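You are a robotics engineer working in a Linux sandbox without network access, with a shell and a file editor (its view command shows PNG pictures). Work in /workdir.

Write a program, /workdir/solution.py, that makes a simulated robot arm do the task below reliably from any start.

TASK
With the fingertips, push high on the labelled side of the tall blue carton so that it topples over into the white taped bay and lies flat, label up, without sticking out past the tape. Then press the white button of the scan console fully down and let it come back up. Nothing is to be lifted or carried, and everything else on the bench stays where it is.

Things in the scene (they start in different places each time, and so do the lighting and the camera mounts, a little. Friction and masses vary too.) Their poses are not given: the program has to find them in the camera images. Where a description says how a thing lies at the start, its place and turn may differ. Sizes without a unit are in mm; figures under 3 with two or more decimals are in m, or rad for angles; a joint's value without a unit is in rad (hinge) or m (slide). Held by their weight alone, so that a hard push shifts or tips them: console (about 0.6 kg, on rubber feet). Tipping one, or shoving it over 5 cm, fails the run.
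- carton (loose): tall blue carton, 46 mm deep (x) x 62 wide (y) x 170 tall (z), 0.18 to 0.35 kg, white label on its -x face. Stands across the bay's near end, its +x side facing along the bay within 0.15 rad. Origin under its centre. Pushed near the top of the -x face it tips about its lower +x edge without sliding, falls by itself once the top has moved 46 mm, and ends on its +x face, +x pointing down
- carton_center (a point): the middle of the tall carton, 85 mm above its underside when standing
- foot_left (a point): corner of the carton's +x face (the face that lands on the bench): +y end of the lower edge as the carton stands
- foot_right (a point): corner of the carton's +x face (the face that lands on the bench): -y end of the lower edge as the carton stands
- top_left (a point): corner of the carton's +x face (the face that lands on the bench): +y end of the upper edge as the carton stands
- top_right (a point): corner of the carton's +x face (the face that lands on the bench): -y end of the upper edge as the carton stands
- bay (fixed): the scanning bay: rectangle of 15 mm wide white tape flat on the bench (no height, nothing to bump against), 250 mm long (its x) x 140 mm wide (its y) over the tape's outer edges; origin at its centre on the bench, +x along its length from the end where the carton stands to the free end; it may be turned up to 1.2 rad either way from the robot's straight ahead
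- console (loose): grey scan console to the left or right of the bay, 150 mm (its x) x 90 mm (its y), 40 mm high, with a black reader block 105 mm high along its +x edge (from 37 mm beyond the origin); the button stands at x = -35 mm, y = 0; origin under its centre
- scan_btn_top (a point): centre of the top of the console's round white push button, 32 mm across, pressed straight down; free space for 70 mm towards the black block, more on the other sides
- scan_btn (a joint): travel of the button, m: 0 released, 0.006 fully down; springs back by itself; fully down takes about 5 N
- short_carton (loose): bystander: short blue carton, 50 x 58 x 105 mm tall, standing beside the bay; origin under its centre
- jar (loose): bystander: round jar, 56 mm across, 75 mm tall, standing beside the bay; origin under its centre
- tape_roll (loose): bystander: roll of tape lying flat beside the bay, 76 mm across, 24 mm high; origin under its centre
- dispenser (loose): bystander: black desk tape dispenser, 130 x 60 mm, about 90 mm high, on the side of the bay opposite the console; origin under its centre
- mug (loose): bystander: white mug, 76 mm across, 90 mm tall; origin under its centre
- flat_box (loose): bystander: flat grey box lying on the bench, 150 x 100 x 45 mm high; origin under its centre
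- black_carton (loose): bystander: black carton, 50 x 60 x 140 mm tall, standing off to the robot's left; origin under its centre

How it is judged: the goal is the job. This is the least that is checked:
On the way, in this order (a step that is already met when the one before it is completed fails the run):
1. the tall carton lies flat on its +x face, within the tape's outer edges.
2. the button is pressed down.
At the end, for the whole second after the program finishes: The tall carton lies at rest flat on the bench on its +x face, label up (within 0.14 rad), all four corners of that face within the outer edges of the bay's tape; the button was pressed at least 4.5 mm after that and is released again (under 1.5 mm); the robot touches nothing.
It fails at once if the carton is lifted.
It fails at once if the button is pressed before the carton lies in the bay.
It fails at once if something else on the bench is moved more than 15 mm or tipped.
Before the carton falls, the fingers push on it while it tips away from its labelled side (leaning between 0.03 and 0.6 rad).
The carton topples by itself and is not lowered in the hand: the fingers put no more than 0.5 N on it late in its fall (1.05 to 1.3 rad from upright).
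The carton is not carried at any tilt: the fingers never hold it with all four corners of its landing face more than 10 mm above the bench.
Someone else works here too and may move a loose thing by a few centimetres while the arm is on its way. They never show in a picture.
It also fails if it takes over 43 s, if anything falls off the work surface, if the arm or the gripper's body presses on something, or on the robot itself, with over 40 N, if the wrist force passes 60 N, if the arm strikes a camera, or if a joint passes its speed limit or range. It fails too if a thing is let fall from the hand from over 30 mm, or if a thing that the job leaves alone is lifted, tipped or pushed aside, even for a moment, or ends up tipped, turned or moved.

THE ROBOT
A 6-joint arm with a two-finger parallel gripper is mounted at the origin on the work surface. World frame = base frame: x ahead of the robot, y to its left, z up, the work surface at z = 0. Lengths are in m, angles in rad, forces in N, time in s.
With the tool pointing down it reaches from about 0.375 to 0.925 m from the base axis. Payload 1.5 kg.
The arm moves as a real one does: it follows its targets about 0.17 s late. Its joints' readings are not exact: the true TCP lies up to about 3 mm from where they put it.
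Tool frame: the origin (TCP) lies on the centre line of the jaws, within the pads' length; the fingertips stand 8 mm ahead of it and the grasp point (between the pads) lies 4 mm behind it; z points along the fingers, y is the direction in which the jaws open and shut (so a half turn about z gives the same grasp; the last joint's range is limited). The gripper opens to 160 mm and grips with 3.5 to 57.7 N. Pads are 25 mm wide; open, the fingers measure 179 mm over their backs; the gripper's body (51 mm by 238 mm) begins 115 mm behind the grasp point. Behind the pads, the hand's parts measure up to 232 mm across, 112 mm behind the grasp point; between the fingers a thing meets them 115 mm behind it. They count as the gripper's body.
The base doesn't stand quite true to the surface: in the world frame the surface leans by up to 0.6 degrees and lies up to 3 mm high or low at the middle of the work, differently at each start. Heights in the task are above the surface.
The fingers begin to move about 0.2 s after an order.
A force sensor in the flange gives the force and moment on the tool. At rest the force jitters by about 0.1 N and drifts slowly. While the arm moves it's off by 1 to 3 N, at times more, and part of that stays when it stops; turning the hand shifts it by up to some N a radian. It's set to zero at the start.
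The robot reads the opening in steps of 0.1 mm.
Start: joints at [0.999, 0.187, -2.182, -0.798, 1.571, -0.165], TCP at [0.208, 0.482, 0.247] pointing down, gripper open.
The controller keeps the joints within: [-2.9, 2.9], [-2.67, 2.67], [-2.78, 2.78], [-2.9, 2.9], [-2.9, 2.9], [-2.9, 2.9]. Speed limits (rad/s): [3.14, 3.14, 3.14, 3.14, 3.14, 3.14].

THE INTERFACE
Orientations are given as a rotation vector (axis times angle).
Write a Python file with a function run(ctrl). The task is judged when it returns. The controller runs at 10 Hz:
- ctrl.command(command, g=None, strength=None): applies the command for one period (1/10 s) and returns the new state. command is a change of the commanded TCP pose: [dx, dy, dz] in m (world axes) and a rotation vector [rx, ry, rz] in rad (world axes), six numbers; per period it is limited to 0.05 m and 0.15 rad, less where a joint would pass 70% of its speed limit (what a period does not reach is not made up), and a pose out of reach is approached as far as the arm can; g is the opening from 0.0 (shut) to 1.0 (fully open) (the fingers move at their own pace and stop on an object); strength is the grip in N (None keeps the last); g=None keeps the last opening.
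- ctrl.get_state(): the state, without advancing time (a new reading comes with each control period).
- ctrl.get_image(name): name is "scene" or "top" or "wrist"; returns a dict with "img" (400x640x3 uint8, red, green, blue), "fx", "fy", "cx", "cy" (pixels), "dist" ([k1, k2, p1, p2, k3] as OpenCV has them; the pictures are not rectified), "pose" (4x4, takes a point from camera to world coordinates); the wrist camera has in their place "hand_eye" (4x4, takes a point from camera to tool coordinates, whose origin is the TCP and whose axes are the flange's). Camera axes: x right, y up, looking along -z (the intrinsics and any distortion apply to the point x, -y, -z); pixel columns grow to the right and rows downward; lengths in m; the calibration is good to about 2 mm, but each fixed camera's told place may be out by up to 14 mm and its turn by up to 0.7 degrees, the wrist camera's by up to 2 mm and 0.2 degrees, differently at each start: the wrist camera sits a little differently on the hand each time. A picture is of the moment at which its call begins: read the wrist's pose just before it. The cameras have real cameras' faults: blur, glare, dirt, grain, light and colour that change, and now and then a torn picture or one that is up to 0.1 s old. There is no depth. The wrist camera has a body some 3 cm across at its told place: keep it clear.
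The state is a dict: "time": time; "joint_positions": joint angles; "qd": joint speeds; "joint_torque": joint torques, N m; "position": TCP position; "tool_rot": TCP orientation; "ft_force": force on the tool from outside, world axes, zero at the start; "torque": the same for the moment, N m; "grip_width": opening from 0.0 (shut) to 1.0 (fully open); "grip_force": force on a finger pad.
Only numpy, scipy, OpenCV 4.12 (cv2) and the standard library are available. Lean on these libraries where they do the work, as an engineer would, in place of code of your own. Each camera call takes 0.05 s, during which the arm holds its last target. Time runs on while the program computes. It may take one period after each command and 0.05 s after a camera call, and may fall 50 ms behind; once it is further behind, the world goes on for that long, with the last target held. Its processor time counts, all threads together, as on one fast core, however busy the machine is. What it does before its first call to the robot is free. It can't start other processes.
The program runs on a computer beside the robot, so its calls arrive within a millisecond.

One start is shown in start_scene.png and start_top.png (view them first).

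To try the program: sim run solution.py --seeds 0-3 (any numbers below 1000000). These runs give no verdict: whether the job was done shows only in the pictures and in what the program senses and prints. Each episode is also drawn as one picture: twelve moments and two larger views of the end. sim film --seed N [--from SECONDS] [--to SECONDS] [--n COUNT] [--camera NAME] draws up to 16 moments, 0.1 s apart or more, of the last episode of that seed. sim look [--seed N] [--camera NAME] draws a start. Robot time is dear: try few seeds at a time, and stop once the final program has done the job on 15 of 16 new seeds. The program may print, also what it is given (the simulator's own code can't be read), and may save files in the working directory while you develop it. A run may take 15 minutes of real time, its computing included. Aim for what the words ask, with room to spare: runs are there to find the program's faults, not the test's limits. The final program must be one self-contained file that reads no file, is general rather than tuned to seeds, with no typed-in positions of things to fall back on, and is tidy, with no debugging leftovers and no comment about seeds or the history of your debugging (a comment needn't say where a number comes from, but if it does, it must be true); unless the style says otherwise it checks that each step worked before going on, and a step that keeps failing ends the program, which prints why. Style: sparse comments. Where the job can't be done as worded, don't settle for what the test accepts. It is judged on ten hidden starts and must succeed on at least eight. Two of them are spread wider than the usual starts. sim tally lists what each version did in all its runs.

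View /workdir/start_scene.png

View /workdir/start_top.png

```bash
cd /workdir; ls -la; sim --help; sim run --help; sim look --help; sim film --help; nproc; python3 -c "import cv2,scipy;print(cv2.__version__,scipy.__version__)"
```

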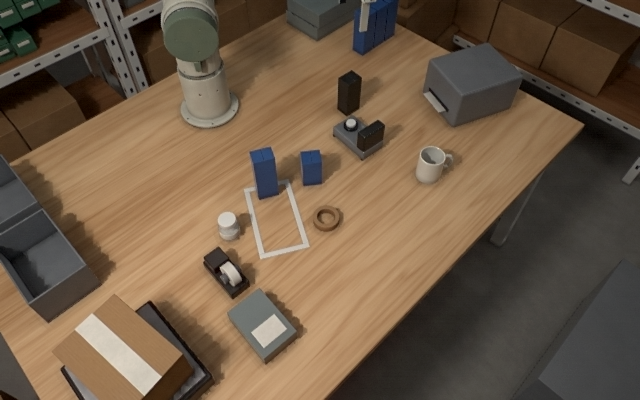

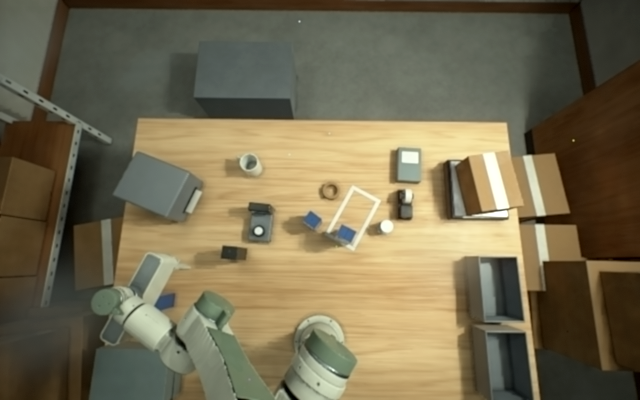

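```text
total 612
drwxr-xr-x  3 agent agent   4096 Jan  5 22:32 .
drwxr-xr-x 23 root  root    4096 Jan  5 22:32 ..
drwxr-xr-x  2 agent agent   4096 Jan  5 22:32 pics
-rw-r--r--  1 agent agent 342196 Jan  1  1970 start_scene.png
-rw-r--r--  1 agent agent 266676 Jan  1  1970 start_top.png
usage: sim [-h] {run,look,film,tally} ...

positional arguments:
  {run,look,film,tally}

options:
  -h, --help            show this help message and exit
usage: sim run [-h] [--seeds SEEDS] [--film] program

positional arguments:
  program

options:
  -h, --help     show this help message and exit
  --seeds SEEDS
  --film
usage: sim look [-h] [--seed SEED] [--camera CAMERA]

options:
  -h, --help       show this help message and exit
  --seed SEED
  --camera CAMERA
usage: sim film [-h] [--seed SEED] [--from START] [--to STOP] [--n N]
                [--camera CAMERA]

options:
  -h, --help       show this help message and exit
  --seed SEED
  --from START
  --to STOP
  --n N
  --camera CAMERA
4
4.12.0 1.16.1
```

```bash
cd /workdir; sim look --seed 1; sim look --seed 2 --camera wrist; sim look --seed 2 --camera top; ls pics; sim tally
```

```text
picture: /workdir/pics/look_1.png
picture: /workdir/pics/look_2.png
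picture: /workdir/pics/look_3.png
look_1.png
look_2.png
look_3.png
no runs yet
```

View /workdir/pics/look_1.png

View /workdir/pics/look_2.png

View /workdir/pics/look_3.png

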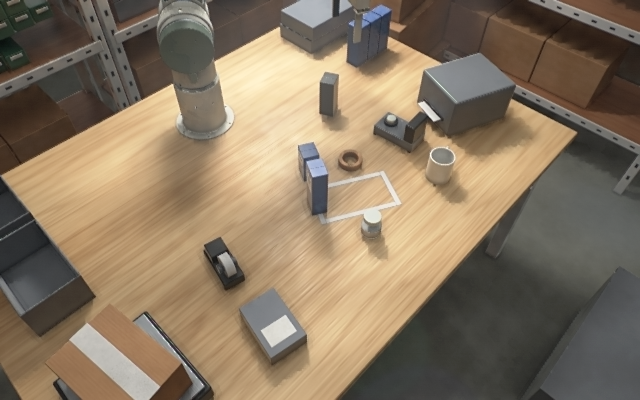

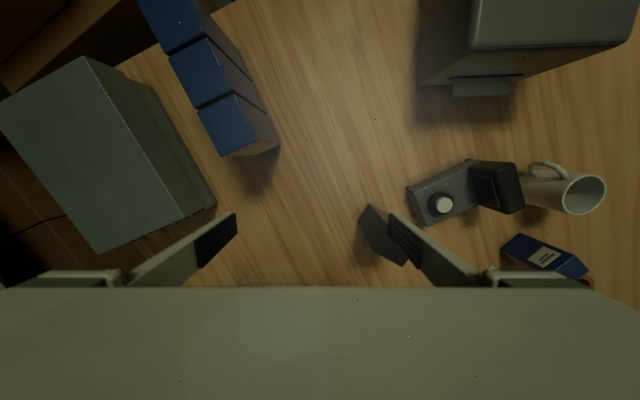

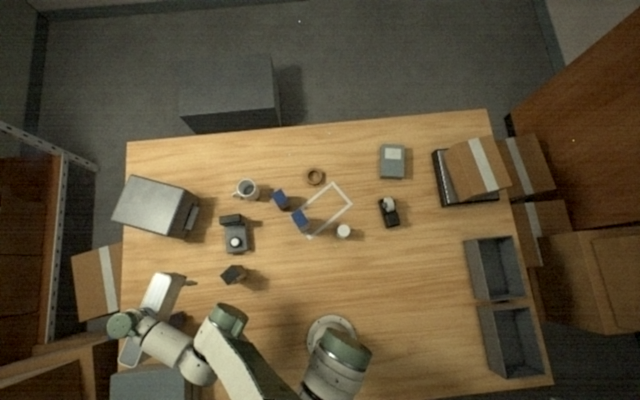

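```bash
cd /workdir; mkdir -p data; cat > probe.py <<'E'
import numpy as np, pickle, time
def run(ctrl):
    np.set_printoptions(precision=4,suppress=True)
    s=ctrl.get_state(); print(s)
    d={}
    for n in ("scene","top","wrist"):
        d[n]=ctrl.get_image(n); print(n,{k:v for k,v in d[n].items() if k!='img'})
    d['s']=s
    pickle.dump(d,open('data/p0_%d.pkl'%(time.time()*10),'wb'))
E
sim run probe.py --seeds 0; ls data pics; for s in 3 4 5 6 7 8 9 10; do sim look --seed $s --camera top; sim look --seed $s --camera scene; done
```

```text
seed 0: ran (1.45 s)
  peaks (forces smoothed over 0.04 s; joint_speed as a share of its limit): {'wrist_N': 0.03, 'joint_speed': 0.0}
  printed:
    {'time': 0.0, 'joint_positions': array([ 0.9988,  0.187 , -2.1816, -0.7919,  1.5709, -0.1652]), 'qd': array([ 0.0008, -0.0005, -0.0009, -0.0011, -0.0008, -0.0001]), 'joint_torque': array([ -0.1182, -34.419 ,  21.5333,  -5.0392,  -0.0162,   0.0177]), 'position': array([0.2069, 0.4808, 0.2453]), 'tool_rot': array([ 2.6224,  1.7256, -0.0085]), 'ft_force': array([0., 0., 0.]), 'torque': array([-0.0001, -0.0008,  0.0005]), 'grip_force': 0.0, 'grip_width': 1.0000312578144537}
    scene {'fx': 490.5, 'fy': 490.5, 'cx': 316.42, 'cy': 177.2, 'dist': array([-0.,  0.,  0.,  0.,  0.]), 'pose': array([[ 0.7056, -0.5444,  0.4536,  1.1547],
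           [ 0.7085,  0.5362, -0.4587, -0.6316],
           [ 0.0064,  0.6451,  0.7641,  1.1884],
           [ 0.    ,  0.    ,  0.    ,  1.    ]])}
    top {'fx': 291.4111111111111, 'fy': 291.23333333333335, 'cx': 320.6222222222222, 'cy': 203.5888888888889, 'dist': array([0., 0., 0., 0., 0.]), 'pose': array([[-0.0311,  0.9778, -0.2071,  0.3088],
           [-0.9995, -0.0321, -0.0017, -0.0167],
           [-0.0084,  0.207 ,  0.9783,  1.2433],
           [ 0.    ,  0.    ,  0.    ,  1.    ]])}
    wrist {'fx': 197.18666666666664, 'fy': 196.74, 'cx': 317.84666666666664, 'cy': 198.37333333333333, 'dist': array([0., 0., 0., 0., 0.]), 'hand_eye': array([[-0.0005,  0.9743,  0.2254,  0.0712],
           [ 1.    ,  0.0004,  0.0002,  0.007 ],
           [ 0.0001,  0.2254, -0.9743, -0.191 ],
           [ 0.    ,  0.    ,  0.    ,  1.    ]])}
1 run
data:
p0_17991884454.pkl

pics:
look_1.png
look_2.png
look_3.png
picture: /workdir/pics/look_4.png
picture: /workdir/pics/look_5.png
picture: /workdir/pics/look_6.png
picture: /workdir/pics/look_7.png
picture: /workdir/pics/look_8.png
picture: /workdir/pics/look_9.png
picture: /workdir/pics/look_10.png
picture: /workdir/pics/look_11.png
picture: /workdir/pics/look_12.png
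picture: /workdir/pics/look_13.png
picture: /workdir/pics/look_14.png
picture: /workdir/pics/look_15.png
picture: /workdir/pics/look_16.png
picture: /workdir/pics/look_17.png
picture: /workdir/pics/look_18.png
picture: /workdir/pics/look_19.png
```

```bash
cd /workdir; python3 -c "
import cv2,numpy as np
for o,n in((4,'t'),(5,'s')):
    im=[cv2.imread('pics/look_%d.png'%i) for i in range(o,20,2)]
    cv2.imwrite('m_%s.png'%n,np.vstack([np.hstack(im[i:i+2]) for i in range(0,8,2)]))
"
```

View /workdir/m_t.png

View /workdir/m_s.png

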